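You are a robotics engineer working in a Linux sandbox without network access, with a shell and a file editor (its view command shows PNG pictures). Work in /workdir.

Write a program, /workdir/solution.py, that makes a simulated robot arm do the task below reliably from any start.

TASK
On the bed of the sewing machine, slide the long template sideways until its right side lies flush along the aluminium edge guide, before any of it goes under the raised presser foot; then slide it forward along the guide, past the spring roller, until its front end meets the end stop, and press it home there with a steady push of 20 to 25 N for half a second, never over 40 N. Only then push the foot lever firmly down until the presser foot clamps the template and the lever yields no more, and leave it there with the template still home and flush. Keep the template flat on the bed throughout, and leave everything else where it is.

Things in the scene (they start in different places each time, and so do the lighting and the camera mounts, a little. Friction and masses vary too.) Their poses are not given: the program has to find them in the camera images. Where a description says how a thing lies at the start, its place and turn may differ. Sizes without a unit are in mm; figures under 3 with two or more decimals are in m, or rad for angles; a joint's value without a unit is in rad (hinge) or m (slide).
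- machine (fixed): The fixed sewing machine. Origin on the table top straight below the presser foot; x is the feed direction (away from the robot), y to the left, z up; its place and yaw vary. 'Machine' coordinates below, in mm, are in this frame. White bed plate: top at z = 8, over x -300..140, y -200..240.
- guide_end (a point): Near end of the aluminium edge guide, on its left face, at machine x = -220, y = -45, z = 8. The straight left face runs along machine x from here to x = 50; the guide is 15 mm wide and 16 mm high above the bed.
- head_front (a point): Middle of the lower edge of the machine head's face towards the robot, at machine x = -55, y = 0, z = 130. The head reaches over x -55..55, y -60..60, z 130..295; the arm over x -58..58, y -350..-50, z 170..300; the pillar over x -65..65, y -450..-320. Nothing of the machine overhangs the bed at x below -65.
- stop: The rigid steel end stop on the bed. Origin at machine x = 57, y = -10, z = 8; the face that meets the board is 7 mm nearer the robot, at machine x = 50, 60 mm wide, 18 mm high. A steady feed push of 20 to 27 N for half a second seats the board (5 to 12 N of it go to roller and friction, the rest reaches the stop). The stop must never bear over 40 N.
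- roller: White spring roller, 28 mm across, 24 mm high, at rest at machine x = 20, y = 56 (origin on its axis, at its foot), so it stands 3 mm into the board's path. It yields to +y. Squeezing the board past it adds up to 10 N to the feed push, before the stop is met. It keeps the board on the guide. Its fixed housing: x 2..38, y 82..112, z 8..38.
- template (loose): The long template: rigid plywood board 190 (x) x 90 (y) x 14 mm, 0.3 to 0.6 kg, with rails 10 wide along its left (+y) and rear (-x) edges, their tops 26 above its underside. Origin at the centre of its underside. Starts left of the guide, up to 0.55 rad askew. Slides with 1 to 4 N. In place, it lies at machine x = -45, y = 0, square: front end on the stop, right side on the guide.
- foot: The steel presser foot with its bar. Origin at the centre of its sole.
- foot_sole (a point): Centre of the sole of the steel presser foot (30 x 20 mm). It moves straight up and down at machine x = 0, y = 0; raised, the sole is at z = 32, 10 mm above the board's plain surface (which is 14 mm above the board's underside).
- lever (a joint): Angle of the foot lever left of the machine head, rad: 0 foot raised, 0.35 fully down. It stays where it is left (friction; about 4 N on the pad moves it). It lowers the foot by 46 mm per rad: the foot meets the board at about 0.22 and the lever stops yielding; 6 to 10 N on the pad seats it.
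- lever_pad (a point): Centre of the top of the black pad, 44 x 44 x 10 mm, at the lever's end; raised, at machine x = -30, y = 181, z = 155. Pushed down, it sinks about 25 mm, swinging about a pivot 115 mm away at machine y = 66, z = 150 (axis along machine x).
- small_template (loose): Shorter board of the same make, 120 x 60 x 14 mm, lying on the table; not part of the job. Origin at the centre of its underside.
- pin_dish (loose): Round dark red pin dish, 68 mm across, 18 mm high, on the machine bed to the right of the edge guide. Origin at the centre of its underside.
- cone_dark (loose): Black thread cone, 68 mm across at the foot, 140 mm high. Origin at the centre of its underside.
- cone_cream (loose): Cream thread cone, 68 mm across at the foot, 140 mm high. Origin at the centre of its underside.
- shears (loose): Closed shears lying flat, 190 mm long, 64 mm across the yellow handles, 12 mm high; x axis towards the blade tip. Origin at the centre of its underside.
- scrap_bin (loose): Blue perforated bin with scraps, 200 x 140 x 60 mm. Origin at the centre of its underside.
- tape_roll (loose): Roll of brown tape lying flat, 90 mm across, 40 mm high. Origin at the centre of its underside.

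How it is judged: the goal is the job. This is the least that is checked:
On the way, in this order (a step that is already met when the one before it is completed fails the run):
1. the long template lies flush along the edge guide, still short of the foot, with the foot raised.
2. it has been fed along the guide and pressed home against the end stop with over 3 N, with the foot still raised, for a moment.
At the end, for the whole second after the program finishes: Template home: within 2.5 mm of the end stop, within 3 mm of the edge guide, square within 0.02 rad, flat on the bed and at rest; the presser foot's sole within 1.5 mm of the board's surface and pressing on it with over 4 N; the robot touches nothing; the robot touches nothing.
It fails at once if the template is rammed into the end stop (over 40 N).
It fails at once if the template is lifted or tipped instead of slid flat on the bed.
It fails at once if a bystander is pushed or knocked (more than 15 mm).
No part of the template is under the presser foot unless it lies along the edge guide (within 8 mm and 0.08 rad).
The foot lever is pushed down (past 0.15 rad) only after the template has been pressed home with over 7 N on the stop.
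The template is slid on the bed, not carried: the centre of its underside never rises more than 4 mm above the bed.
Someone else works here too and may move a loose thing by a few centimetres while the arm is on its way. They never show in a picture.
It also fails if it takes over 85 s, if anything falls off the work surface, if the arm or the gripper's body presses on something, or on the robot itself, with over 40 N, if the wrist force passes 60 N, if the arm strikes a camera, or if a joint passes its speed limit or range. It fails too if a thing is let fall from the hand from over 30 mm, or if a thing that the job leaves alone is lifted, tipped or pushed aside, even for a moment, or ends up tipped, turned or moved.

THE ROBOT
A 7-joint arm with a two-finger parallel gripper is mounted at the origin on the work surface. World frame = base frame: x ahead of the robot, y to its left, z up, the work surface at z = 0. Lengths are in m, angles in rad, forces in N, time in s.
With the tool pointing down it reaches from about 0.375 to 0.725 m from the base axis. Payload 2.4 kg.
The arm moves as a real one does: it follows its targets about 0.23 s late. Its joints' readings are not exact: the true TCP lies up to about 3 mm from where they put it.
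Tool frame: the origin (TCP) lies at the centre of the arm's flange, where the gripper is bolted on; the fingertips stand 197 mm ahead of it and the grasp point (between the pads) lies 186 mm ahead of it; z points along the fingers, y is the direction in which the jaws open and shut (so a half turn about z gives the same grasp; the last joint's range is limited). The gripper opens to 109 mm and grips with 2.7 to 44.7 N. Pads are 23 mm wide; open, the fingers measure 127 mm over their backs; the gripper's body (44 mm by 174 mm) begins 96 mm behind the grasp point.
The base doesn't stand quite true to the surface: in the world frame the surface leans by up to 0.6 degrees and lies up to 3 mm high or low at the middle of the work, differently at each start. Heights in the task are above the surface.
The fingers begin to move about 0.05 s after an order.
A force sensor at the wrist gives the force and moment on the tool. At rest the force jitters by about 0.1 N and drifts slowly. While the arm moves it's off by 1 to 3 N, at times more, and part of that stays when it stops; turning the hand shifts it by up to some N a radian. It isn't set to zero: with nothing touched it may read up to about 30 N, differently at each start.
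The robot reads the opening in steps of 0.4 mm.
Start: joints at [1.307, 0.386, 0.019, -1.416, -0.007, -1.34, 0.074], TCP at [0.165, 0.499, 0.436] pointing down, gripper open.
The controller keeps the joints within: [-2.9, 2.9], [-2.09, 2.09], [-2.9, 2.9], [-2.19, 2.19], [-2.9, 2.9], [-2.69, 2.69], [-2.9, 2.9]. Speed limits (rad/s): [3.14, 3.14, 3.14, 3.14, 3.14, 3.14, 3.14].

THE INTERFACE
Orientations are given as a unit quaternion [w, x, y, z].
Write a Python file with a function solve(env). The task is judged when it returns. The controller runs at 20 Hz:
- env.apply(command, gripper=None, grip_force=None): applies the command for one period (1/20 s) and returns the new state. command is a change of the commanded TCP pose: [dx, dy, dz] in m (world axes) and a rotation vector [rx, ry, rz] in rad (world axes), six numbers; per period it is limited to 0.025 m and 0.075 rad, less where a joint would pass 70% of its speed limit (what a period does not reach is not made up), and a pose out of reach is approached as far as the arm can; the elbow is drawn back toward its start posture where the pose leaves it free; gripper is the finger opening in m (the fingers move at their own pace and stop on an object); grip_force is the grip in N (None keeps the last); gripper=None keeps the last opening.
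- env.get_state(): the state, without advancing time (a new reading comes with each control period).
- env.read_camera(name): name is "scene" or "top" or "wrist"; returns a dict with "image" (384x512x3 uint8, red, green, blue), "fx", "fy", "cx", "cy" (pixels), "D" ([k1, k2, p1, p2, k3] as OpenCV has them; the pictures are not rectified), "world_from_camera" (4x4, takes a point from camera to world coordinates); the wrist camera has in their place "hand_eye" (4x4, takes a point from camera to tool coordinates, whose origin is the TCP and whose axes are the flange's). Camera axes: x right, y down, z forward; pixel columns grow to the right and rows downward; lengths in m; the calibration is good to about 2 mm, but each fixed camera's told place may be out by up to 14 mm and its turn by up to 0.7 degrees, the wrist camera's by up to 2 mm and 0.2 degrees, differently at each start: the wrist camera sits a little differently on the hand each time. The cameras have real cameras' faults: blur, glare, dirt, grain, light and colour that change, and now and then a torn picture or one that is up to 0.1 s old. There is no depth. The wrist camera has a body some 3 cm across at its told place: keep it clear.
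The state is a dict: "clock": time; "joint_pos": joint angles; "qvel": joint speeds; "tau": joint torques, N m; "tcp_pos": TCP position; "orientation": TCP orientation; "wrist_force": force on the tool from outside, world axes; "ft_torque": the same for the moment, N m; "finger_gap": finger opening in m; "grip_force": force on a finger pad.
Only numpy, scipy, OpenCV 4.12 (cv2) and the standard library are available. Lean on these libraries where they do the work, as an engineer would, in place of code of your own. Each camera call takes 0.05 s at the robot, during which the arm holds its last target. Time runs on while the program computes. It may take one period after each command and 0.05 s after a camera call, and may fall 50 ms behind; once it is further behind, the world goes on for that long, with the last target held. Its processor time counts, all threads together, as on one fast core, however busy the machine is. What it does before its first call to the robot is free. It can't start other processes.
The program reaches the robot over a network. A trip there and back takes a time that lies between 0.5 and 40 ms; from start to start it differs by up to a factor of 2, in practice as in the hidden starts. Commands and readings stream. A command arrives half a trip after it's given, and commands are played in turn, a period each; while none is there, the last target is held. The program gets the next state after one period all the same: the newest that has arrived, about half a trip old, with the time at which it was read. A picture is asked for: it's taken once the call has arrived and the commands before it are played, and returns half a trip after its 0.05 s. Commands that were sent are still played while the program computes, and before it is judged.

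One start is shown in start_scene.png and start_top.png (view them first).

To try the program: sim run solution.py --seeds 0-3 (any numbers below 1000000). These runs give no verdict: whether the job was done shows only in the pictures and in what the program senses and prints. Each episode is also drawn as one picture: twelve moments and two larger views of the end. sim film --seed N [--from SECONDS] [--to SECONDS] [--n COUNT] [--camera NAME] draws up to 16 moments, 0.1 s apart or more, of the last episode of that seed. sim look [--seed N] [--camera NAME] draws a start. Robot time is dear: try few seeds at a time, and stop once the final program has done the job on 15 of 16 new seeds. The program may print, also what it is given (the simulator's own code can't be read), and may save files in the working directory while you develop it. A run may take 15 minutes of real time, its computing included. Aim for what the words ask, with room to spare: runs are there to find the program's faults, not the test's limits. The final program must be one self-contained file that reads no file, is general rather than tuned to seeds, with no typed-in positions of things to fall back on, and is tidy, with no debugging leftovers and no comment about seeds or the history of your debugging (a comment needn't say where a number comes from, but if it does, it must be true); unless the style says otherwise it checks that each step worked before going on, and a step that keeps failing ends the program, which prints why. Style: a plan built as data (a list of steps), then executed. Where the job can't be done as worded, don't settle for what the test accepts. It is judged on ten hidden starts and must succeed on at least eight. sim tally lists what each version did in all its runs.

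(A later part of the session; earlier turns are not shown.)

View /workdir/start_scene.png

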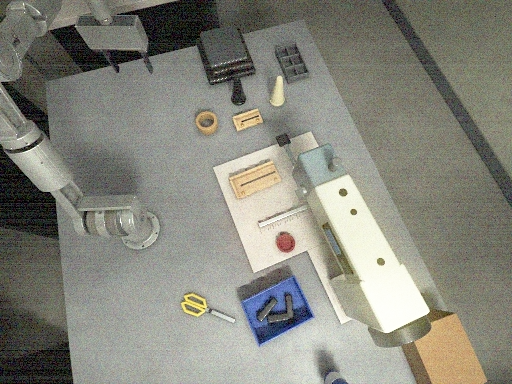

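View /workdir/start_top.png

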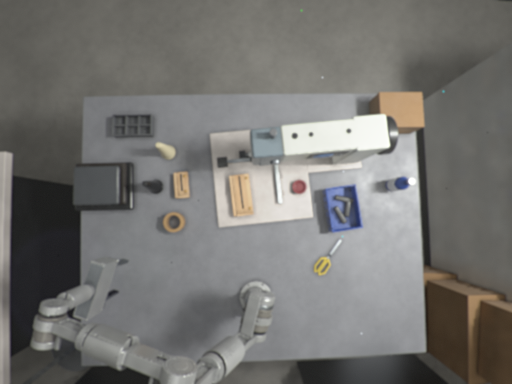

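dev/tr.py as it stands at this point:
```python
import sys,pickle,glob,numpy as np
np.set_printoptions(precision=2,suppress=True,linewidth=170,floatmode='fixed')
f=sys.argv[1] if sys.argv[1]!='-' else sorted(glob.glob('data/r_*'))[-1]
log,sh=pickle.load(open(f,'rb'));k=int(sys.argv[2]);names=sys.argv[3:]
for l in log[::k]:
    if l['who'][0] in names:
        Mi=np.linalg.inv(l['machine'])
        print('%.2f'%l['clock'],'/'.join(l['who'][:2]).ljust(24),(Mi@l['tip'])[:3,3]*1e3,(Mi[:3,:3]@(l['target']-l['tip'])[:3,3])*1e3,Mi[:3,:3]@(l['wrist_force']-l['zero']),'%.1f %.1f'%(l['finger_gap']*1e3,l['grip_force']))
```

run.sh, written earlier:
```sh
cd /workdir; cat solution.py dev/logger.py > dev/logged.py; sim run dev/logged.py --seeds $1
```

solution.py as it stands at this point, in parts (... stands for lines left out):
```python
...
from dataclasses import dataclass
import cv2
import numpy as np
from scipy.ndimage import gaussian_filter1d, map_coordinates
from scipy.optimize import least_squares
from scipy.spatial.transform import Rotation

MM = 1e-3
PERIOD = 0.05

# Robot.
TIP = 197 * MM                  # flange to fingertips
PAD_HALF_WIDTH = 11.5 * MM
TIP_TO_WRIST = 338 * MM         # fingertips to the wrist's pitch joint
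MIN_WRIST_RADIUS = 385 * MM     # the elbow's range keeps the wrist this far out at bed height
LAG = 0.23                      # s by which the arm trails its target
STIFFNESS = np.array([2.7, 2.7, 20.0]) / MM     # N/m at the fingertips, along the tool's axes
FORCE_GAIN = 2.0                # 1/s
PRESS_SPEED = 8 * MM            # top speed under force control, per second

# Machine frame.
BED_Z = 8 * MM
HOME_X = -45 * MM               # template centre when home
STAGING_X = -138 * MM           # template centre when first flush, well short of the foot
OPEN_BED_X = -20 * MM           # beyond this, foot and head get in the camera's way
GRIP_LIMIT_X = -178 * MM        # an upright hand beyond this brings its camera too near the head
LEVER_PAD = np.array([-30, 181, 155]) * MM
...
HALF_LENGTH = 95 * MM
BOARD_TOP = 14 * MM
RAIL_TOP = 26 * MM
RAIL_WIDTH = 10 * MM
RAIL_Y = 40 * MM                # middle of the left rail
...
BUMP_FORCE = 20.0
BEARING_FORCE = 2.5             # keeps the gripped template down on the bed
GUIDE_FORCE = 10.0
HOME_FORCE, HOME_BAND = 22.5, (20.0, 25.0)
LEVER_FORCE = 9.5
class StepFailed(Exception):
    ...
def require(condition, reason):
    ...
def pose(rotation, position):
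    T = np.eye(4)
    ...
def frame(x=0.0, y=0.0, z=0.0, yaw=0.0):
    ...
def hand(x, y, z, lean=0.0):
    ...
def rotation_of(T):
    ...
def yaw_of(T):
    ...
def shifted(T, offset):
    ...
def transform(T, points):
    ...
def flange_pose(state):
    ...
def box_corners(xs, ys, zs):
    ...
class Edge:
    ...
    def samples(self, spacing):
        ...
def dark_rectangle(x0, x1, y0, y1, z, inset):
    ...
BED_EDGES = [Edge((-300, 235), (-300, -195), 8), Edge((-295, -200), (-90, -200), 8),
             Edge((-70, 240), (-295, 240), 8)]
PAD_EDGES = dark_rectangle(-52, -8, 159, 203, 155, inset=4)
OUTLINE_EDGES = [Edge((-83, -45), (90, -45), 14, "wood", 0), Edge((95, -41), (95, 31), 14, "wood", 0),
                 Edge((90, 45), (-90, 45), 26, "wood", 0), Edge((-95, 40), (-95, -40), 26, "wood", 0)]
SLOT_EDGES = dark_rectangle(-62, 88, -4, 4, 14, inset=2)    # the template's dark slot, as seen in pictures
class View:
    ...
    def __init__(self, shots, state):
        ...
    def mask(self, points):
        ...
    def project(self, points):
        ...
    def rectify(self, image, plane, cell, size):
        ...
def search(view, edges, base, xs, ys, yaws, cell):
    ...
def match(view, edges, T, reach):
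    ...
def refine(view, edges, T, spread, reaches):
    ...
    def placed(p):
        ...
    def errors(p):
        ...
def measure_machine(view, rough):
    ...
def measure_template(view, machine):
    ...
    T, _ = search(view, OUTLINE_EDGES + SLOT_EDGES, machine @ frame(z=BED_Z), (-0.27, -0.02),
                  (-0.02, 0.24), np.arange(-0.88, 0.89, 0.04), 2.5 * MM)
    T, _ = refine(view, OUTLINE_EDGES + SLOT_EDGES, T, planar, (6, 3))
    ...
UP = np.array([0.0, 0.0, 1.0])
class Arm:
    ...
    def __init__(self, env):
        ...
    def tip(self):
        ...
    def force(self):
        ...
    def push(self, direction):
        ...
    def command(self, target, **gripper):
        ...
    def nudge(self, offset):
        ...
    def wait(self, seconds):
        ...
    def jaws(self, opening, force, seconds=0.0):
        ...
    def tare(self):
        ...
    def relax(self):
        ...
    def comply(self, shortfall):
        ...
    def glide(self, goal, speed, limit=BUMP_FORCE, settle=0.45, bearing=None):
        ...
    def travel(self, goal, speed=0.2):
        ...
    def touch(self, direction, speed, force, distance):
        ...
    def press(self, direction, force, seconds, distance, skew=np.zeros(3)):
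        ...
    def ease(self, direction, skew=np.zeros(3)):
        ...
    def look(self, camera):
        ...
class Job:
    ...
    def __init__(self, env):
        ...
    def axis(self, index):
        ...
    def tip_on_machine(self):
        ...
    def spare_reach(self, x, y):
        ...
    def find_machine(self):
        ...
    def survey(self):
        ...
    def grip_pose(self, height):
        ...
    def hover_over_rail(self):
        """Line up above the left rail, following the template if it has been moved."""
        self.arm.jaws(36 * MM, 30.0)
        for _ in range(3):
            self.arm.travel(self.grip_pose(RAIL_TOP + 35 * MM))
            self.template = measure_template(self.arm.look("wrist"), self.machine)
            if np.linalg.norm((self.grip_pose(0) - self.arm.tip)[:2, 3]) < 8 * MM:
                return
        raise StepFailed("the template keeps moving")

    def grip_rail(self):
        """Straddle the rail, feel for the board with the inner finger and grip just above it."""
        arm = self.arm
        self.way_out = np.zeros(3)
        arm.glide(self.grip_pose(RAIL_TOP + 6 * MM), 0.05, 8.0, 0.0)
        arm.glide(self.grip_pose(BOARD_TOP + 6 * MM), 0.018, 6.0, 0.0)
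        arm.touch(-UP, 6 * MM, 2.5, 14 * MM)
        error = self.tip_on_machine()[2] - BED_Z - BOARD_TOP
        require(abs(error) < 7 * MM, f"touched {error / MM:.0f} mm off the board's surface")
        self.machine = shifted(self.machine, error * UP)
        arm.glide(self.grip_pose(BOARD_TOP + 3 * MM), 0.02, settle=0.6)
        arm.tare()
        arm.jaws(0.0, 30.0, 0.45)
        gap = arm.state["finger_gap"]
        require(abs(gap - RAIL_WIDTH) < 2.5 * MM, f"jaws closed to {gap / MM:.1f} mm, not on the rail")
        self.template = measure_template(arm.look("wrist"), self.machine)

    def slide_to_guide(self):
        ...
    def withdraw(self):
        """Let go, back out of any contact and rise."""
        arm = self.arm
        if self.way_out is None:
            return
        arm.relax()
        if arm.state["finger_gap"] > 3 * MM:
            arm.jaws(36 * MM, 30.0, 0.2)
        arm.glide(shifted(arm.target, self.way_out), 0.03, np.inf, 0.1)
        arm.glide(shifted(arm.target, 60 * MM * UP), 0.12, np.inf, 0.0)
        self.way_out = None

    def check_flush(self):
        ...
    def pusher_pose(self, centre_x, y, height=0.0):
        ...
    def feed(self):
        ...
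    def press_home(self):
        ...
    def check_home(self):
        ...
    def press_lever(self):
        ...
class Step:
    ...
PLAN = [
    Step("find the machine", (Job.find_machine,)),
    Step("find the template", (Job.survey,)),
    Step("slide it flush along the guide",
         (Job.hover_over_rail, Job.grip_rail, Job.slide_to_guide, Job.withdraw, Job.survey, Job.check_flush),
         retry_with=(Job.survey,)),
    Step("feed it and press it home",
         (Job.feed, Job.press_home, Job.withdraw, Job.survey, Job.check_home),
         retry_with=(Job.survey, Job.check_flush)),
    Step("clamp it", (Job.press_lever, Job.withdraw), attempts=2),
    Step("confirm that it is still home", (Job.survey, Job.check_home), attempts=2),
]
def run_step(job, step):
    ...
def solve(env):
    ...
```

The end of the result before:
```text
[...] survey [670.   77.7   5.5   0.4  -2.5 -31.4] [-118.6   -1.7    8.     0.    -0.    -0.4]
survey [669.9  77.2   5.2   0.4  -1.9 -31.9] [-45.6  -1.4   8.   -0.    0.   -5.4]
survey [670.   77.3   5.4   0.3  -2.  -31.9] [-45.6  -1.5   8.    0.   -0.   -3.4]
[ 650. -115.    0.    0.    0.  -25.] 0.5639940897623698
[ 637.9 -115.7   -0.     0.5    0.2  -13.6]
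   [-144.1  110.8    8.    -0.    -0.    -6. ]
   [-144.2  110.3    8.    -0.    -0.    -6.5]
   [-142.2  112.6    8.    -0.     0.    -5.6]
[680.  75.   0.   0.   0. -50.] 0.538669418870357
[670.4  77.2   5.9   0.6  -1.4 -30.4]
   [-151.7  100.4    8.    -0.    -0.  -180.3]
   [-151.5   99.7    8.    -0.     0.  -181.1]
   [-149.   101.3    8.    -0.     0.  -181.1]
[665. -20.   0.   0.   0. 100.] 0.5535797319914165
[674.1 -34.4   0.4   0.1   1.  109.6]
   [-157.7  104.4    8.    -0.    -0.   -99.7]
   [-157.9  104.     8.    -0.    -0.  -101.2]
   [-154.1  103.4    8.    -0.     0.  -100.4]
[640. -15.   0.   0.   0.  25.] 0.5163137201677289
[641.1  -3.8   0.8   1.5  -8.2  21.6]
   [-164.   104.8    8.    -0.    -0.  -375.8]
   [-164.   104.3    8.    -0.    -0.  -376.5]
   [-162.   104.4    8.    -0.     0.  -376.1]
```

```bash
cd /workdir; python3 - <<'E'
s=open('solution.py').read()
s=s.replace('''        self.arm.jaws(36 * MM, 30.0)
        for _ in range(3):''','''        for _ in range(3):''')
s=s.replace('''        self.way_out = np.zeros(3)
''','''        arm.jaws(STRADDLE, 30.0, 0.15)
        self.way_out = np.zeros(3)
''').replace("arm.jaws(36 * MM,","arm.jaws(STRADDLE,")
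s=s.replace("PAD_HALF_WIDTH = 11.5 * MM\n","PAD_HALF_WIDTH = 11.5 * MM\nSTRADDLE = 36 * MM              # jaw opening for passing down over the rail\n")
open('solution.py','w').write(s)
E
bash dev/run.sh 1;  python3 dev/tr.py - 3 grip_rail slide_to_guide withdraw press_home press_lever | cut -c1-120
```

```text
seed 1: ran (82.13 s, 0.94 s of it while the program computed)
  peaks (forces smoothed over 0.04 s; joint_speed as a share of its limit): {'wrist_N': 24.78, 'joint_speed': 0.24}
  printed:
      0.0 s  find the machine
      0.5 s  find the template
      template at x -157.8 mm, y 104.4 mm, yaw -0.099 rad
      4.5 s  slide it flush along the guide
      template at x -137.5 mm, y -0.4 mm, yaw 0.000 rad
     21.9 s  feed it and press it home
      pressed home with 21.5 to 22.1 N, zero drift 0.0 N
      template at x -65.2 mm, y -0.1 mm, yaw 0.006 rad
      failed: not home: 20.2 mm short, 0.3 mm off the guide, 0.006 rad askew
     42.1 s  feed it and press it home
      template at x -65.2 mm, y -0.1 mm, yaw 0.010 rad
      pressed home with 21.5 to 22.1 N, zero drift -0.1 N
      template at x -65.6 mm, y 0.9 mm, yaw -0.002 rad
      failed: not home: 20.6 mm short, 1.0 mm off the guide, -0.002 rad askew
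     61.5 s  feed it and press it home
      template at x -65.9 mm, y 0.9 mm, yaw -0.002 rad
      pressed home with 21.6 to 22.1 N, zero drift -0.3 N
      template at x -65.3 mm, y 1.0 mm, yaw -0.002 rad
      failed: not home: 20.3 mm short, 0.1 mm off the guide, -0.002 rad askew
    Stopped: could not feed it and press it home.
    /workdir/data/r_1799224479234.pkl
seed 1 drawn, picture: /workdir/pics/film_7_1.png
1 run
6.84 grip_rail/jaws           [-194.26  148.19   68.21] [-0.01  0.09  0.26] [ 0.09 -0.10 -0.04] 1.6 0.0
6.99 grip_rail/glide          [-194.40  148.21   68.45] [0.13 0.07 0.02] [ 0.38 -0.08  0.04] 19.8 0.0
7.14 grip_rail/glide          [-194.38  148.23   68.06] [ 0.30  0.05 -4.79] [ 0.33 -0.06  0.24] 34.9 0.0
7.29 grip_rail/glide          [-194.11  148.29   65.09] [  0.43  -0.03 -12.79] [ 0.15 -0.99  0.33] 36.1 0.0
7.44 grip_rail/glide          [-194.32  148.26   55.79] [  0.99  -0.01 -13.31] [0.04 0.08 0.65] 36.1 0.0
7.59 grip_rail/glide          [-194.04  148.18   46.53] [ 0.79  0.06 -6.74] [ 0.02 -0.32 -0.27] 36.1 0.0
7.74 grip_rail/glide          [-193.74  148.14   41.64] [ 0.49  0.11 -4.36] [ 0.21 -0.57  0.90] 36.1 0.0
7.89 grip_rail/glide          [-193.56  148.15   38.24] [ 0.31  0.10 -4.93] [ 0.30 -0.28  0.03] 36.1 0.0
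8.04 grip_rail/glide          [-193.54  148.17   34.48] [ 0.29  0.08 -4.86] [-0.09 -0.25  0.08] 36.1 0.0
8.19 grip_rail/touch          [-193.57  148.16   31.00] [ 0.32  0.09 -3.00] [ 0.27  0.25 -0.08] 36.1 0.0
8.34 grip_rail/touch          [-193.55  148.16   28.89] [ 0.30  0.09 -1.79] [ 0.38 -0.58  0.13] 36.1 0.0
8.49 grip_rail/touch          [-193.52  148.16   27.63] [ 0.27  0.08 -1.44] [ 0.41 -0.12  0.02] 36.1 0.0
8.64 grip_rail/touch          [-193.52  148.16   26.63] [ 0.27  0.09 -1.33] [-0.02 -0.17  0.30] 36.1 0.0
8.79 grip_rail/touch          [-193.51  148.17   25.70] [ 0.26  0.08 -1.30] [ 0.32 -0.02  0.15] 36.1 0.0
8.94 grip_rail/touch          [-193.53  148.16   24.78] [ 0.28  0.08 -1.28] [-0.12 -0.26  0.20] 36.1 0.0
9.09 grip_rail/touch          [-193.53  148.17   23.88] [ 0.28  0.08 -1.28] [ 0.16 -0.33  0.04] 36.1 0.0
9.24 grip_rail/touch          [-193.52  148.17   22.97] [ 0.27  0.08 -1.28] [ 0.27 -0.12  0.30] 36.1 0.0
9.39 grip_rail/touch          [-193.52  148.17   22.08] [ 0.27  0.08 -1.28] [ 0.07 -0.13  0.05] 36.1 0.0
9.54 grip_rail/glide          [-193.52  148.16   21.97] [ 0.27  0.09 -0.28] [-1.29  0.64  8.48] 36.1 4.2
9.69 grip_rail/glide          [-193.52  148.15   21.93] [0.27 0.10 1.90] [-1.58  1.01 11.69] 36.1 5.7
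9.84 grip_rail/glide          [-193.56  148.16   22.01] [0.31 0.09 2.99] [0.25 0.13 3.04] 36.1 1.3
9.99 grip_rail/glide          [-193.86  148.06   22.74] [0.61 0.19 2.26] [-0.04 -0.27 -0.18] 36.1 0.0
10.14 grip_rail/glide          [-193.93  148.03   23.94] [0.68 0.22 1.06] [ 0.46 -0.56  0.32] 36.1 0.0
10.29 grip_rail/glide          [-193.68  148.09   24.66] [0.43 0.16 0.34] [ 0.68 -0.50  0.05] 36.1 0.0
10.44 grip_rail/tare           [-193.43  148.15   25.02] [ 0.18  0.10 -0.02] [ 0.45 -0.35  0.36] 36.1 0.0
10.59 grip_rail/tare           [-193.22  148.21   25.20] [-0.03  0.04 -0.20] [ 0.34 -0.20 -0.02] 36.1 0.0
10.74 grip_rail/jaws           [-193.26  148.22   25.22] [ 0.01  0.03 -0.22] [ 0.22  0.02 -0.00] 29.9 0.0
10.89 grip_rail/jaws           [-193.67  147.13   25.19] [ 0.42  1.12 -0.19] [ 0.09 -0.45  0.45] 9.7 31.1
11.04 grip_rail/jaws           [-193.79  147.00   25.19] [ 0.54  1.24 -0.19] [-0.16 -0.28  0.14] 9.7 30.0
11.49 slide_to_guide/glide     [-193.80  147.01   25.18] [ 0.56  1.13 -0.19] [-0.88 -0.29  1.52] 9.7 30.0
11.64 slide_to_guide/glide     [-193.79  147.02   25.18] [ 0.79 -0.51 -0.20] [-1.07 -0.89  2.00] 9.7 30.0
11.79 slide_to_guide/glide     [-193.79  147.01   25.17] [ 1.29 -3.87 -0.19] [-1.94  0.05  3.33] 9.7 30.0
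11.94 slide_to_guide/glide     [-193.38  146.83   25.16] [ 1.60 -8.57 -0.16] [-1.74  0.89  5.38] 9.7 30.0
12.09 slide_to_guide/glide     [-192.52  143.39   25.15] [  1.65 -11.27  -0.10] [-0.69  3.47  5.52] 9.7 30.0
12.24 slide_to_guide/glide     [-191.60  137.71   25.15] [  1.80 -12.77  -0.04] [-0.75  3.50  5.61] 9.7 30.0
12.39 slide_to_guide/glide     [-190.65  129.21   25.19] [  2.02 -12.25  -0.01] [ 0.45  0.90 -1.37] 9.7 30.0
12.54 slide_to_guide/glide     [-189.91  119.33   25.58] [  2.54 -10.88  -0.44] [-0.61  0.64 -2.58] 9.7 30.0
12.69 slide_to_guide/glide     [-188.21  110.52   25.57] [  2.15 -10.92  -0.49] [-0.59  0.73 -2.40] 9.7 30.0
12.84 slide_to_guide/glide     [-186.73  101.76   25.38] [  1.98 -11.08  -0.36] [ 0.21  0.87 -2.52] 9.7 30.0
12.99 slide_to_guide/glide     [-185.33   92.98   25.25] [  1.88 -11.06  -0.29] [ 0.28 -0.05 -2.29] 9.7 30.0
13.14 slide_to_guide/glide     [-184.02   84.30   25.16] [  1.80 -10.75  -0.25] [-0.06  1.50 -1.75] 9.7 30.0
13.29 slide_to_guide/glide     [-182.72   76.00   25.13] [  1.65 -10.19  -0.27] [ 0.15  1.42 -1.80] 9.7 30.0
13.44 slide_to_guide/glide     [-181.51   68.26   25.11] [ 1.45 -9.30 -0.31] [-0.86  0.71 -1.53] 9.7 30.0
13.59 slide_to_guide/glide     [-180.44   61.27   25.10] [ 1.22 -8.06 -0.35] [-0.49  0.76 -0.80] 9.7 30.0
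13.74 slide_to_guide/glide     [-179.53   55.31   25.09] [ 0.96 -6.51 -0.38] [0.13 1.28 0.51] 9.7 30.0
13.89 slide_to_guide/glide     [-178.81   50.62   25.08] [ 0.66 -4.63 -0.40] [-0.30  1.40  0.81] 9.7 30.0
14.04 slide_to_guide/glide     [-178.33   47.44   25.07] [ 0.33 -2.44 -0.41] [-0.26  1.85  2.37] 9.7 30.0
14.19 slide_to_guide/press     [-178.31   45.94   25.02] [ 0.31 -0.94 -0.37] [-0.47  2.47  3.63] 9.7 12.0
14.34 slide_to_guide/press     [-178.21   45.35   25.02] [ 0.14 -1.17 -0.33] [-0.95  2.87  4.11] 9.7 12.0
14.49 slide_to_guide/press     [-178.09   44.66   25.02] [-0.07 -1.27 -0.28] [-0.57  2.98  4.20] 9.7 12.0
14.64 slide_to_guide/press     [-178.02   43.89   25.01] [-0.20 -1.28 -0.23] [-0.22  3.10  4.30] 9.7 12.0
14.79 slide_to_guide/press     [-178.01   43.09   25.01] [-0.24 -1.27 -0.18] [0.24 2.62 4.25] 9.7 12.0
14.94 slide_to_guide/press     [-178.03   42.30   25.01] [-0.21 -1.28 -0.13] [-0.01  2.86  4.03] 9.7 12.0
15.09 slide_to_guide/press     [-178.11   41.51   25.01] [-0.10 -1.29 -0.08] [0.35 2.41 4.21] 9.7 12.0
15.24 slide_to_guide/press     [-178.21   40.74   25.01] [ 0.05 -1.35 -0.03] [0.55 2.64 3.70] 9.7 12.0
15.39 slide_to_guide/press     [-178.36   39.59   25.02] [ 0.24 -1.03  0.01] [0.52 2.22 3.42] 9.7 12.0
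15.54 slide_to_guide/press     [-178.49   38.56   25.02] [ 0.43 -0.87  0.05] [0.40 2.24 2.79] 9.7 12.0
15.69 slide_to_guide/press     [-178.59   37.64   25.03] [ 0.57 -0.81  0.07] [0.41 2.12 2.04] 9.7 12.0
15.84 slide_to_guide/press     [-178.65   36.81   25.03] [ 0.66 -0.85  0.09] [0.03 1.92 1.67] 9.7 12.0
15.99 slide_to_guide/press     [-178.65   36.39   25.03] [ 0.66 -1.31  0.10] [-0.07  3.10  1.58] 9.7 12.0
16.14 slide_to_guide/press     [-178.40   36.23   25.04] [ 0.42 -1.92  0.10] [0.05 4.81 0.92] 9.7 12.0
16.29 slide_to_guide/press     [-178.26   36.15   25.04] [ 0.28 -2.42  0.09] [0.43 6.48 1.08] 9.7 12.0
16.44 slide_to_guide/press     [-178.25   36.14   25.04] [ 0.31 -2.80  0.08] [0.21 7.07 1.38] 9.7 12.0
16.59 slide_to_guide/press     [-178.26   36.13   25.04] [ 0.33 -3.11  0.08] [0.01 7.55 1.79] 9.7 12.0
16.74 slide_to_guide/press     [-178.24   36.13   25.04] [ 0.31 -3.38  0.07] [0.04 8.06 2.23] 9.7 12.0
16.89 slide_to_guide/press     [-178.23   36.13   25.03] [ 0.30 -3.61  0.07] [-0.07  8.37  2.36] 9.7 12.0
17.04 slide_to_guide/press     [-178.24   36.12   25.03] [ 0.29 -3.79  0.07] [-0.43  8.36  2.42] 9.7 12.0
17.19 slide_to_guide/press     [-178.24   36.12   25.03] [ 0.25 -3.96  0.07] [-0.32  8.92  2.53] 9.7 12.0
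17.34 slide_to_guide/press     [-178.23   36.12   25.04] [ 0.21 -4.09  0.07] [-0.39  8.93  2.56] 9.7 12.0
17.49 slide_to_guide/press     [-178.24   36.11   25.03] [ 0.19 -4.20  0.07] [-0.14  9.10  2.94] 9.7 12.0
17.64 slide_to_guide/press     [-178.24   36.12   25.03] [ 0.16 -4.30  0.07] [-0.26  9.31  2.94] 9.7 12.0
17.79 slide_to_guide/ease      [-178.24   36.11   25.04] [ 0.13 -3.96  0.07] [-0.23  9.41  3.10] 9.7 12.0
17.94 slide_to_guide/ease      [-178.24   36.11   25.03] [ 0.10 -2.79  0.08] [-0.28  9.36  3.30] 9.7 12.0
18.09 slide_to_guide/ease      [-178.24   36.12   25.03] [ 0.07 -1.65  0.08] [-0.15  8.99  3.24] 9.7 12.0
18.24 slide_to_guide/ease      [-178.24   36.16   25.04] [ 0.04 -0.59  0.09] [-0.46  6.76  2.08] 9.7 12.0
18.39 slide_to_guide/ease      [-178.22   36.18   25.05] [-0.03  0.24  0.07] [-0.40  4.46  0.24] 9.7 12.0
18.54 slide_to_guide/ease      [-178.21   36.18   25.05] [-0.11  0.88  0.06] [-0.95  4.56  1.12] 9.7 12.0
18.69 slide_to_guide/ease      [-178.23   36.18   25.02] [-0.20  1.49  0.08] [-0.50  3.72  3.16] 9.7 12.0
18.84 slide_to_guide/ease      [-178.23   36.20   25.01] [-0.27  2.00  0.13] [-0.43  2.81  5.11] 9.7 12.0
18.99 withdraw/relax           [-178.24   36.21   25.00] [-0.31  2.40  0.20] [0.05 1.82 5.08] 9.7 12.0
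19.14 withdraw/jaws            [-178.28   35.17   24.86] [0.06 1.04 0.14] [ 0.01 -0.61  0.35] 15.5 0.0
19.29 withdraw/glide           [-179.11   34.09   24.81] [0.88 2.11 0.19] [ 0.38 -0.12 -0.13] 33.8 0.0
19.44 withdraw/glide           [-179.31   34.07   24.75] [1.08 2.14 0.25] [ 0.41 -0.07 -0.23] 36.1 0.0
19.59 withdraw/glide           [-179.27   34.75   24.67] [1.04 1.45 0.33] [ 0.09 -0.36 -0.13] 36.1 0.0
19.74 withdraw/glide           [-179.41   35.16   24.82] [1.18 1.04 6.42] [-0.09 -0.39 -0.16] 36.1 0.0
19.89 withdraw/glide           [-180.23   35.45   31.74] [ 2.00  0.75 23.26] [ 0.07  0.52 -0.54] 36.1 0.0
20.04 withdraw/glide           [-178.91   35.87   50.52] [ 0.68  0.33 28.23] [-0.73  0.60 -0.14] 36.1 0.0
28.32 press_home/ease          [-162.41    6.52   13.37] [ 2.44 -0.27  0.59] [-6.17  3.01  4.41] 0.4 3.2
28.47 press_home/ease          [-162.41    6.53   13.38] [1.74 0.07 0.53] [-6.37  2.74  4.36] 0.4 3.2
28.62 press_home/ease          [-162.05    6.55   13.42] [0.67 0.34 0.43] [-5.47  2.18  2.50] 0.4 2.7
28.77 press_home/ease          [-161.76    6.57   13.39] [-0.29  0.55  0.38] [-4.88  1.80  2.85] 0.4 2.5
28.92 press_home/ease          [-161.77    6.56   13.26] [-0.87  0.76  0.46] [-5.04  1.52  4.98] 0.4 2.5
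29.07 press_home/ease          [-161.82    6.47   12.96] [-1.36  1.01  0.74] [-3.29  1.21  3.27] 0.4 1.7
29.22 press_home/glide         [-161.97    6.42   13.02] [-1.62  1.20  0.66] [-0.86  0.74 -0.12] 0.4 0.3
29.37 press_home/glide         [-162.80    6.53   13.38] [-3.37  1.09  0.30] [-0.11  0.39 -0.26] 0.4 0.0
29.52 press_home/glide         [-165.28    7.02   13.50] [-2.31  0.59  0.19] [ 0.03  0.12 -0.38] 0.4 0.0
29.67 press_home/glide         [-166.83    7.43   13.55] [-0.75  0.19  0.13] [ 0.33  0.03 -0.17] 0.4 0.0
29.82 press_home/glide         [-167.39    7.63   13.53] [-0.19 -0.02  0.15] [-0.15 -0.09 -0.43] 0.4 0.0
29.97 press_home/glide         [-167.59    7.71   13.51] [ 0.01 -0.09  0.17] [ 0.06  0.01 -0.10] 0.4 0.0
30.12 press_home/tare          [-167.72    7.47   13.50] [0.14 0.15 0.18] [-0.21 -0.09 -0.18] 0.4 0.0
30.27 press_home/tare          [-167.79    7.27   13.49] [0.21 0.35 0.19] [ 0.00  0.03 -0.20] 0.4 0.0
30.42 press_home/press         [-167.83    7.19   13.49] [1.03 0.43 0.33] [ 0.06  0.18 -0.16] 0.4 0.0
30.57 press_home/press         [-167.98    7.32   13.45] [2.36 0.31 0.57] [ 0.16 -0.03 -0.12] 0.4 0.0
30.72 press_home/press         [-166.86    7.26   14.13] [2.43 0.37 0.10] [-0.05  0.43  0.06] 0.4 0.0
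30.87 press_home/press         [-164.97    6.92   15.09] [ 1.72  0.73 -0.66] [-0.20 -0.29  0.11] 0.4 0.0
31.02 press_home/press         [-163.81    6.69   14.91] [ 1.75  0.94 -0.27] [-0.12 -0.16 -0.21] 0.4 0.0
31.17 press_home/press         [-162.73    6.66   14.69] [1.84 0.97 0.16] [-0.18  0.10 -0.02] 0.4 0.0
31.32 press_home/press         [-161.93    6.82   14.60] [2.23 0.82 0.45] [-1.13  0.19  1.03] 0.4 0.5
31.47 press_home/press         [-161.81    6.79   14.54] [3.29 0.85 0.73] [-3.80  0.57  3.44] 0.4 1.8
31.62 press_home/press         [-161.71    6.78   14.51] [4.37 0.87 0.98] [-6.65  1.23  5.93] 0.4 3.2
31.77 press_home/press         [-160.52    6.78   14.58] [4.35 0.90 1.17] [-5.38  0.76  3.54] 0.4 2.7
31.92 press_home/press         [-159.46    6.78   14.62] [4.46 0.92 1.36] [-4.96  1.02  2.29] 0.4 2.4
32.07 press_home/press         [-158.33    6.78   14.68] [4.51 0.96 1.53] [-4.66  0.82  0.59] 0.4 2.2
32.22 press_home/press         [-156.02    6.76   14.95] [3.39 1.01 1.45] [-3.84  0.42 -2.41] 0.4 1.6
32.37 press_home/press         [-154.12    6.76   15.56] [2.68 1.02 1.02] [-3.35  0.81 -2.60] 0.4 1.6
32.52 press_home/press         [-152.51    6.77   16.07] [2.25 1.03 0.69] [-3.50  0.32 -2.42] 0.4 1.6
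32.67 press_home/press         [-150.89    6.81   16.52] [1.82 1.00 0.42] [-3.23 -0.18 -2.36] 0.4 1.5
32.82 press_home/press         [-150.03    6.94   16.62] [2.15 0.83 0.50] [-3.81 -0.22 -2.26] 0.4 1.8
32.97 press_home/press         [-149.95    7.01   16.39] [3.25 0.72 0.92] [-5.81 -0.65 -1.84] 0.4 2.7
33.12 press_home/press         [-149.91    7.06   16.12] [4.39 0.57 1.36] [-7.21 -0.52 -2.16] 0.4 3.3
33.27 press_home/press         [-149.88    7.10   15.85] [5.55 0.43 1.80] [-7.92 -0.68 -2.03] 0.4 3.9
33.42 press_home/press         [-149.85    7.13   15.59] [6.70 0.28 2.23] [-9.44 -0.44 -2.12] 0.4 4.5
33.57 press_home/press         [-149.83    7.08   15.34] [7.86 0.20 2.64] [-10.80   0.10  -1.86] 0.4 5.1
33.72 press_home/press         [-149.81    6.94   15.11] [9.02 0.22 3.02] [-11.47   0.24  -1.80] 0.4 5.7
33.87 press_home/press         [-149.79    6.83   14.89] [10.11  0.23  3.37] [-13.00   0.76  -1.27] 0.4 6.4
34.02 press_home/press         [-149.77    6.82   14.86] [11.05  0.18  3.52] [-14.81   1.32   0.55] 0.4 7.3
34.17 press_home/press         [-149.74    6.82   14.85] [11.82  0.15  3.65] [-16.11   1.81   2.13] 0.4 8.1
34.32 press_home/press         [-149.72    6.81   14.84] [12.47  0.19  3.77] [-17.42   2.22   3.47] 0.4 8.7
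34.47 press_home/press         [-149.70    6.80   14.85] [13.00  0.25  3.88] [-18.62   2.48   4.42] 0.4 9.2
34.62 press_home/press         [-149.69    6.80   14.85] [13.45  0.34  3.98] [-19.33   3.12   5.29] 0.4 9.6
34.77 press_home/press         [-149.68    6.80   14.85] [13.81  0.45  4.07] [-19.79   3.18   5.31] 0.4 9.9
< truncated lines 158-209 >
...55    5.40   15.41] [1.11 0.55 0.17] [-0.52  0.04  0.17] 0.4 0.0
50.12 press_home/press         [-154.35    5.45   15.60] [1.10 0.49 0.19] [-0.40  0.03  0.07] 0.4 0.0
50.27 press_home/press         [-153.18    5.43   15.80] [1.11 0.52 0.19] [-0.35  0.08  0.17] 0.4 0.0
50.42 press_home/press         [-152.00    5.39   16.02] [1.11 0.56 0.18] [-0.46 -0.08  0.41] 0.4 0.0
50.58 press_home/press         [-150.85    5.31   16.22] [1.14 0.62 0.19] [-0.44 -0.07  0.48] 0.4 0.0
50.73 press_home/press         [-150.15    5.29   16.29] [1.62 0.64 0.32] [-1.45 -0.21  1.01] 0.4 0.5
50.88 press_home/press         [-150.03    5.27   16.25] [2.69 0.64 0.58] [-3.57  0.43  2.66] 0.4 1.7
51.02 press_home/press         [-149.93    5.22   16.22] [3.76 0.70 0.83] [-6.37  1.17  4.85] 0.4 3.1
51.17 press_home/press         [-149.87    5.21   16.22] [4.88 0.75 1.08] [-8.21  1.46  6.46] 0.4 4.0
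51.33 press_home/press         [-149.83    5.20   16.22] [6.01 0.81 1.34] [-9.89  1.96  7.61] 0.4 4.9
51.48 press_home/press         [-149.78    5.20   16.23] [7.12 0.90 1.61] [-11.63   2.23   9.10] 0.4 5.7
51.62 press_home/press         [-149.74    5.20   16.25] [8.24 1.00 1.89] [-13.20   2.32  10.02] 0.4 6.5
51.77 press_home/press         [-149.71    5.19   16.26] [9.34 1.12 2.21] [-14.38   3.12  11.12] 0.4 7.3
51.92 press_home/press         [-149.69    5.19   16.27] [10.34  1.28  2.51] [-16.11   3.09  11.87] 0.4 8.0
52.08 press_home/press         [-149.67    5.17   16.30] [11.19  1.46  2.78] [-17.14   3.16  11.98] 0.4 8.5
52.23 press_home/press         [-149.65    5.15   16.32] [11.91  1.65  3.04] [-18.03   3.23  12.23] 0.4 8.9
52.38 press_home/press         [-149.64    5.06   16.35] [12.56  1.90  3.27] [-18.28   3.57  11.79] 0.4 9.2
52.52 press_home/press         [-149.62    5.00   16.38] [13.16  2.16  3.49] [-18.89   3.67  11.66] 0.4 9.4
52.67 press_home/press         [-149.62    5.00   16.40] [13.70  2.35  3.70] [-19.40   3.58  11.62] 0.4 9.6
52.83 press_home/press         [-149.61    5.01   16.42] [14.17  2.53  3.90] [-19.80   4.02  10.99] 0.4 9.8
52.98 press_home/press         [-149.61    5.02   16.45] [14.61  2.74  4.07] [-20.11   3.86  10.76] 0.4 9.9
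53.12 press_home/press         [-149.60    4.69   16.47] [15.01  3.27  4.23] [-20.10   3.83   9.74] 0.4 9.9
53.27 press_home/press         [-149.60    4.70   16.49] [15.39  3.46  4.39] [-20.26   3.64   9.44] 0.4 10.1
53.42 press_home/press         [-149.59    4.71   16.51] [15.75  3.62  4.54] [-20.64   3.48   9.36] 0.4 10.2
53.58 press_home/press         [-149.59    4.71   16.52] [16.05  3.77  4.67] [-20.99   3.19   9.00] 0.4 10.3
53.73 press_home/press         [-149.59    4.71   16.53] [16.33  3.90  4.80] [-21.24   3.25   8.70] 0.4 10.4
53.88 press_home/press         [-149.58    4.73   16.55] [16.57  4.00  4.91] [-21.20   2.87   8.27] 0.4 10.5
54.02 press_home/press         [-149.58    4.73   16.56] [16.79  4.10  5.02] [-21.52   2.70   8.13] 0.4 10.6
54.17 press_home/press         [-149.58    4.74   16.57] [16.99  4.16  5.11] [-21.60   2.66   7.85] 0.4 10.7
54.33 press_home/press         [-149.58    4.75   16.58] [17.17  4.21  5.21] [-21.62   2.70   7.46] 0.4 10.7
54.48 press_home/press         [-149.58    4.76   16.58] [17.34  4.26  5.31] [-21.58   2.51   7.31] 0.4 10.8
54.62 press_home/press         [-149.58    4.76   16.59] [17.49  4.29  5.38] [-21.80   2.27   6.83] 0.4 10.8
54.77 press_home/press         [-149.56    4.76   16.61] [17.62  4.31  5.45] [-21.87   2.41   6.86] 0.4 10.9
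54.92 press_home/press         [-149.58    4.78   16.61] [17.76  4.31  5.52] [-22.09   2.26   6.48] 0.4 10.9
55.08 press_home/ease          [-149.58    4.76   16.62] [16.19  4.31  5.29] [-22.13   2.29   6.41] 0.4 10.9
55.23 press_home/ease          [-149.57    4.77   16.61] [13.77  4.30  4.93] [-22.25   1.98   6.29] 0.4 10.9
55.38 press_home/ease          [-149.59    4.74   16.50] [11.38  4.33  4.68] [-21.28   2.69  10.47] 0.4 10.6
55.52 press_home/ease          [-149.64    4.74   16.51] [9.19 4.38 4.39] [-17.66   1.86   7.37] 0.4 8.8
55.67 press_home/ease          [-149.70    4.74   16.52] [7.33 4.39 4.12] [-14.37   0.99   4.04] 0.4 7.0
55.83 press_home/ease          [-149.76    4.75   16.54] [5.77 4.32 3.85] [-10.90  -0.01   1.26] 0.4 5.5
55.98 press_home/ease          [-149.82    4.75   16.56] [4.53 4.19 3.60] [-8.51 -0.17 -0.74] 0.4 4.2
56.12 press_home/ease          [-149.87    4.80   16.57] [3.50 4.03 3.37] [-6.84 -0.72 -1.86] 0.4 3.3
56.27 press_home/ease          [-149.92    5.16   16.57] [2.64 3.50 3.16] [-5.59 -1.26 -2.39] 0.4 2.8
56.42 press_home/ease          [-149.95    5.79   16.55] [1.90 2.68 3.01] [-5.15 -1.46 -1.91] 0.4 2.5
56.58 press_home/ease          [-150.01    6.31   16.55] [1.23 1.93 2.84] [-4.35 -1.53 -2.43] 0.4 2.2
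56.73 press_home/ease          [-149.98    6.97   17.37] [0.55 1.06 1.85] [-4.67 -1.14 -2.79] 0.4 2.4
56.88 press_home/ease          [-149.97    7.18   18.04] [-0.13  0.67  1.01] [-4.76 -1.03 -2.29] 0.4 2.3
57.02 press_home/ease          [-149.96    7.29   18.58] [-0.82  0.40  0.31] [-4.71 -1.12 -2.72] 0.4 2.2
57.17 press_home/ease          [-149.97    7.29   18.92] [-1.47  0.22 -0.20] [-4.01 -0.70 -2.67] 0.4 1.9
57.33 press_home/ease          [-150.02    7.27   19.07] [-2.02  0.11 -0.51] [-2.97 -0.51 -2.92] 0.4 1.4
57.48 press_home/ease          [-150.10    7.34   19.19] [-2.44 -0.04 -0.76] [-2.19 -0.07 -1.82] 0.4 1.0
57.62 press_home/glide         [-150.20    7.35   19.35] [-2.72 -0.08 -1.02] [-1.21  0.47 -0.70] 0.4 0.5
57.77 press_home/glide         [-150.51    7.25   19.38] [-5.00  0.01 -1.05] [0.28 0.34 0.05] 0.4 0.0
57.92 press_home/glide         [-153.26    7.42   18.93] [-3.65 -0.16 -0.61] [-0.12  0.34  0.13] 0.4 0.0
58.08 press_home/glide         [-155.13    7.49   18.62] [-1.79 -0.23 -0.29] [-0.44 -0.10  0.11] 0.4 0.0
58.23 press_home/glide         [-155.94    7.15   18.49] [-0.98  0.12 -0.17] [-0.10  0.25 -0.18] 0.4 0.0
58.38 press_home/glide         [-156.27    6.93   18.43] [-0.65  0.34 -0.10] [-0.10  0.19 -0.13] 0.4 0.0
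58.52 press_home/tare          [-156.38    6.78   18.42] [-0.54  0.49 -0.09] [-0.16  0.12 -0.07] 0.4 0.0
58.67 press_home/tare          [-156.42    6.68   18.43] [-0.50  0.59 -0.10] [-0.08  0.12  0.25] 0.4 0.0
58.83 withdraw/glide           [-156.45    6.62   18.43] [-0.81  0.06 -0.00] [ 0.12 -0.03 -0.13] 0.4 0.0
58.98 withdraw/glide           [-157.68    6.71   18.43] [-5.91 -0.03 -0.00] [-0.23  0.19 -0.28] 0.4 0.0
59.12 withdraw/glide           [-161.40    6.50   18.47] [-3.02  0.18 -0.04] [-0.20 -0.26  0.26] 0.4 0.0
59.27 withdraw/glide           [-163.09    6.28   19.86] [-1.34  0.40 11.53] [0.58 0.52 0.06] 0.4 0.0
59.42 withdraw/glide           [-165.77    5.64   30.11] [ 1.34  1.03 27.20] [-0.22 -0.49 -0.90] 0.4 0.0
59.58 withdraw/glide           [-164.90    5.48   50.85] [ 0.47  1.20 25.90] [ 0.44  0.65 -0.34] 0.4 0.0
67.28 press_home/glide         [-159.40    5.64   14.00] [-1.51  0.36  0.00] [-0.12  0.31 -0.13] 0.4 0.0
67.43 press_home/glide         [-159.46    5.59   13.87] [-4.04  0.41  0.13] [ 0.22 -0.14 -0.11] 0.4 0.0
67.58 press_home/glide         [-162.03    5.84   12.84] [-1.47  0.16  1.16] [ 0.05  0.34 -0.33] 0.4 0.0
67.73 press_home/glide         [-162.79    5.98   13.29] [-0.71  0.02  0.71] [ 0.11  0.24 -0.33] 0.4 0.0
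67.88 press_home/glide         [-162.98    6.03   13.72] [-0.52 -0.03  0.28] [ 0.37  0.15 -0.41] 0.4 0.0
68.03 press_home/tare          [-163.05    6.04   13.91] [-0.45 -0.04  0.09] [ 0.45  0.32 -0.32] 0.4 0.0
68.18 press_home/tare          [-163.10    5.89   13.98] [-0.40  0.11  0.02] [ 0.47  0.33 -0.17] 0.4 0.0
68.33 press_home/press         [-163.15    5.75   13.99] [0.05 0.25 0.08] [-0.19  0.21 -0.20] 0.4 0.0
68.48 press_home/press         [-163.18    5.62   14.00] [1.26 0.39 0.27] [-0.03  0.07 -0.37] 0.4 0.0
68.63 press_home/press         [-162.93    5.61   14.30] [2.18 0.40 0.18] [-0.22 -0.12 -0.07] 0.4 0.0
68.78 press_home/press         [-160.91    5.37   15.42] [ 1.35  0.62 -0.74] [-0.70 -0.22  0.13] 0.4 0.0
68.93 press_home/press         [-159.55    5.10   15.51] [ 1.17  0.87 -0.63] [-0.42 -0.15 -0.11] 0.4 0.0
69.08 press_home/press         [-158.48    4.93   15.24] [ 1.28  1.04 -0.15] [-0.43 -0.48 -0.08] 0.4 0.0
69.23 press_home/press         [-157.29    5.17   15.18] [1.28 0.77 0.12] [-0.37  0.08  0.02] 0.4 0.0
69.38 press_home/press         [-156.08    5.39   15.27] [1.25 0.54 0.23] [-0.89 -0.52 -0.09] 0.4 0.0
69.53 press_home/press         [-154.87    5.47   15.45] [1.23 0.43 0.25] [-0.70 -0.06 -0.11] 0.4 0.0
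69.68 press_home/press         [-153.70    5.47   15.64] [1.23 0.42 0.27] [-0.66  0.08 -0.16] 0.4 0.0
69.83 press_home/press         [-152.53    5.41   15.85] [1.24 0.47 0.27] [-0.58  0.02 -0.70] 0.4 0.0
69.98 press_home/press         [-151.36    5.34   16.06] [1.26 0.54 0.26] [-0.42  0.08  0.25] 0.4 0.0
70.13 press_home/press         [-150.39    5.29   16.22] [1.47 0.59 0.31] [-0.54 -0.31 -0.21] 0.4 0.2
70.28 press_home/press         [-150.23    5.28   16.14] [2.49 0.59 0.58] [-2.85  0.25  1.44] 0.4 1.3
70.43 press_home/press         [-150.10    5.23   16.11] [3.54 0.63 0.83] [-5.78  0.88  3.65] 0.4 2.8
70.58 press_home/press         [-150.03    5.21   16.10] [4.65 0.67 1.07] [-7.51  0.95  5.45] 0.4 3.7
70.73 press_home/press         [-149.96    5.17   16.11] [5.75 0.73 1.32] [-9.39  1.47  6.62] 0.4 4.6
70.88 press_home/press         [-149.92    5.12   16.11] [6.89 0.84 1.59] [-10.97   1.92   8.01] 0.4 5.4
71.03 press_home/press         [-149.88    5.08   16.11] [8.01 0.96 1.88] [-12.68   2.19   9.27] 0.4 6.2
71.18 press_home/press         [-149.84    5.04   16.13] [9.11 1.09 2.16] [-14.32   2.40  10.25] 0.4 7.0
71.33 press_home/press         [-149.80    4.94   16.15] [10.12  1.30  2.45] [-15.70   2.65  11.14] 0.4 7.7
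71.48 press_home/press         [-149.79    4.94   16.16] [11.00  1.42  2.73] [-16.76   3.04  11.66] 0.4 8.3
71.63 press_home/press         [-149.75    4.70   16.21] [11.75  1.81  2.96] [-16.82   3.20  11.34] 0.4 8.5
71.78 press_home/press         [-149.73    3.99   16.23] [12.48  2.67  3.20] [-17.74   3.12  10.61] 0.4 8.7
71.93 press_home/press         [-149.72    4.00   16.26] [13.15  2.81  3.42] [-18.10   3.27  10.64] 0.4 9.1
72.08 press_home/press         [-149.70    3.99   16.29] [13.75  2.98  3.62] [-18.78   3.57  10.72] 0.4 9.4
72.23 press_home/press         [-149.68    3.72   16.33] [14.27  3.45  3.80] [-18.79   3.46   9.56] 0.4 9.4
72.38 press_home/press         [-149.67    3.35   16.33] [14.78  3.98  3.99] [-19.50   3.06   9.51] 0.4 9.6
72.53 press_home/press         [-149.67    3.36   16.35] [15.23  4.09  4.15] [-19.98   2.85   9.70] 0.4 9.9
72.68 press_home/press         [-149.66    3.37   16.36] [15.62  4.18  4.32] [-20.30   2.73   9.32] 0.4 10.1
72.83 press_home/press         [-149.65    3.37   16.38] [15.98  4.26  4.46] [-20.68   2.86   9.15] 0.4 10.2
72.98 press_home/press         [-149.65    3.38   16.40] [16.29  4.34  4.60] [-21.01   2.59   9.06] 0.4 10.4
73.13 press_home/press         [-149.64    3.39   16.41] [16.56  4.40  4.73] [-21.36   2.80   9.11] 0.4 10.5
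73.28 press_home/press         [-149.65    3.38   16.42] [16.81  4.46  4.85] [-21.53   2.23   8.52] 0.4 10.6
73.43 press_home/press         [-149.63    3.41   16.43] [17.01  4.47  4.96] [-21.63   2.42   8.38] 0.4 10.7
73.58 press_home/press         [-149.63    3.40   16.44] [17.21  4.51  5.06] [-21.66   2.21   8.10] 0.4 10.8
73.73 press_home/press         [-149.63    3.41   16.46] [17.38  4.52  5.15] [-21.95   2.26   7.78] 0.4 10.8
73.88 press_home/press         [-149.63    3.41   16.47] [17.52  4.52  5.23] [-21.95   1.83   7.59] 0.4 10.9
74.03 press_home/press         [-149.64    3.42   16.47] [17.67  4.49  5.32] [-21.94   2.03   7.13] 0.4 10.9
74.18 press_home/press         [-149.63    3.42   16.48] [17.80  4.46  5.40] [-22.06   1.79   6.82] 0.4 10.9
74.33 press_home/ease          [-149.63    3.42   16.48] [16.24  4.42  5.18] [-21.89   1.46   6.86] 0.4 11.0
74.48 press_home/ease          [-149.62    3.43   16.48] [13.83  4.34  4.81] [-22.08   1.70   6.87] 0.4 11.0
74.63 press_home/ease          [-149.64    3.39   16.38] [11.45  4.31  4.56] [-21.51   2.02  10.72] 0.4 10.6
74.78 press_home/ease          [-149.70    3.38   16.38] [9.24 4.29 4.29] [-18.11   1.41   7.54] 0.4 8.9
74.93 press_home/ease          [-149.76    3.37   16.39] [7.35 4.24 4.01] [-14.34   0.83   4.70] 0.4 7.1
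75.08 press_home/ease          [-149.82    3.37   16.39] [5.80 4.17 3.76] [-11.53   0.04   2.05] 0.4 5.5
75.23 press_home/ease          [-149.88    3.38   16.41] [4.53 4.06 3.52] [-8.94 -0.14 -0.02] 0.4 4.3
75.38 press_home/ease          [-149.93    3.43   16.43] [3.51 3.90 3.30] [-6.87 -0.76 -1.48] 0.4 3.4
75.53 press_home/ease          [-149.97    3.48   16.43] [2.65 3.68 3.09] [-5.82 -1.30 -1.99] 0.4 2.7
75.68 press_home/ease          [-150.01    3.85   16.43] [1.92 3.10 2.92] [-4.80 -1.42 -2.11] 0.4 2.3
75.83 press_home/ease          [-150.05    4.65   16.62] [1.28 2.08 2.57] [-5.01 -1.36 -2.29] 0.4 2.3
75.98 press_home/ease          [-150.06    5.54   17.21] [0.61 1.01 1.81] [-5.08 -1.07 -2.67] 0.4 2.3
76.13 press_home/ease          [-150.05    5.72   17.83] [-0.11  0.62  1.02] [-5.13 -1.29 -2.62] 0.4 2.3
76.28 press_home/ease          [-150.04    5.82   18.39] [-0.83  0.31  0.27] [-4.86 -1.20 -2.93] 0.4 2.2
76.43 press_home/ease          [-150.06    5.82   18.70] [-1.50  0.12 -0.21] [-3.93 -1.25 -2.95] 0.4 1.8
76.58 press_home/ease          [-150.13    5.77   18.84] [-2.04 -0.01 -0.51] [-2.88 -0.92 -2.93] 0.4 1.3
76.73 press_home/ease          [-150.22    5.84   18.96] [-2.44 -0.21 -0.77] [-2.64 -0.19  0.56] 0.4 1.0
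76.88 press_home/glide         [-150.32    5.74   19.10] [-3.01 -0.17 -0.97] [-0.64 -0.03 -0.73] 0.4 0.4
77.03 press_home/glide         [-151.29    5.75   19.05] [-5.21 -0.17 -0.92] [-0.02 -0.08 -0.07] 0.4 0.0
77.18 press_home/glide         [-154.17    5.84   18.55] [-2.75 -0.26 -0.42] [-0.15  0.02  0.03] 0.4 0.0
77.33 press_home/glide         [-155.58    5.77   18.30] [-1.33 -0.20 -0.17] [-0.11 -0.04  0.12] 0.4 0.0
77.48 press_home/glide         [-156.19    5.43   18.20] [-0.72  0.14 -0.07] [-0.47  0.09  0.16] 0.4 0.0
77.63 press_home/glide         [-156.45    5.22   18.15] [-0.46  0.36 -0.02] [-0.26 -0.22  0.03] 0.4 0.0
77.78 press_home/tare          [-156.52    5.08   18.16] [-0.39  0.49 -0.03] [-0.25 -0.25 -0.17] 0.4 0.0
77.93 withdraw/relax           [-156.57    4.99   18.16] [-0.35  0.58 -0.03] [ 0.02  0.01 -0.17] 0.4 0.0
78.08 withdraw/glide           [-156.58    4.97   18.16] [-2.80  0.04 -0.01] [ 0.06  0.05 -0.03] 0.4 0.0
78.23 withdraw/glide           [-159.18    5.01   18.10] [-5.38  0.00  0.06] [ 0.21 -0.08 -0.43] 0.4 0.0
78.38 withdraw/glide           [-162.51    4.74   18.18] [-2.05  0.27  1.66] [-0.12  0.02  0.02] 0.4 0.0
78.53 withdraw/glide           [-164.57    4.58   21.41] [ 0.01  0.43 17.86] [0.14 0.21 0.36] 0.4 0.0
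78.68 withdraw/glide           [-165.67    3.72   36.21] [ 1.11  1.29 28.98] [ 0.73  0.36 -0.69] 0.4 0.0
```

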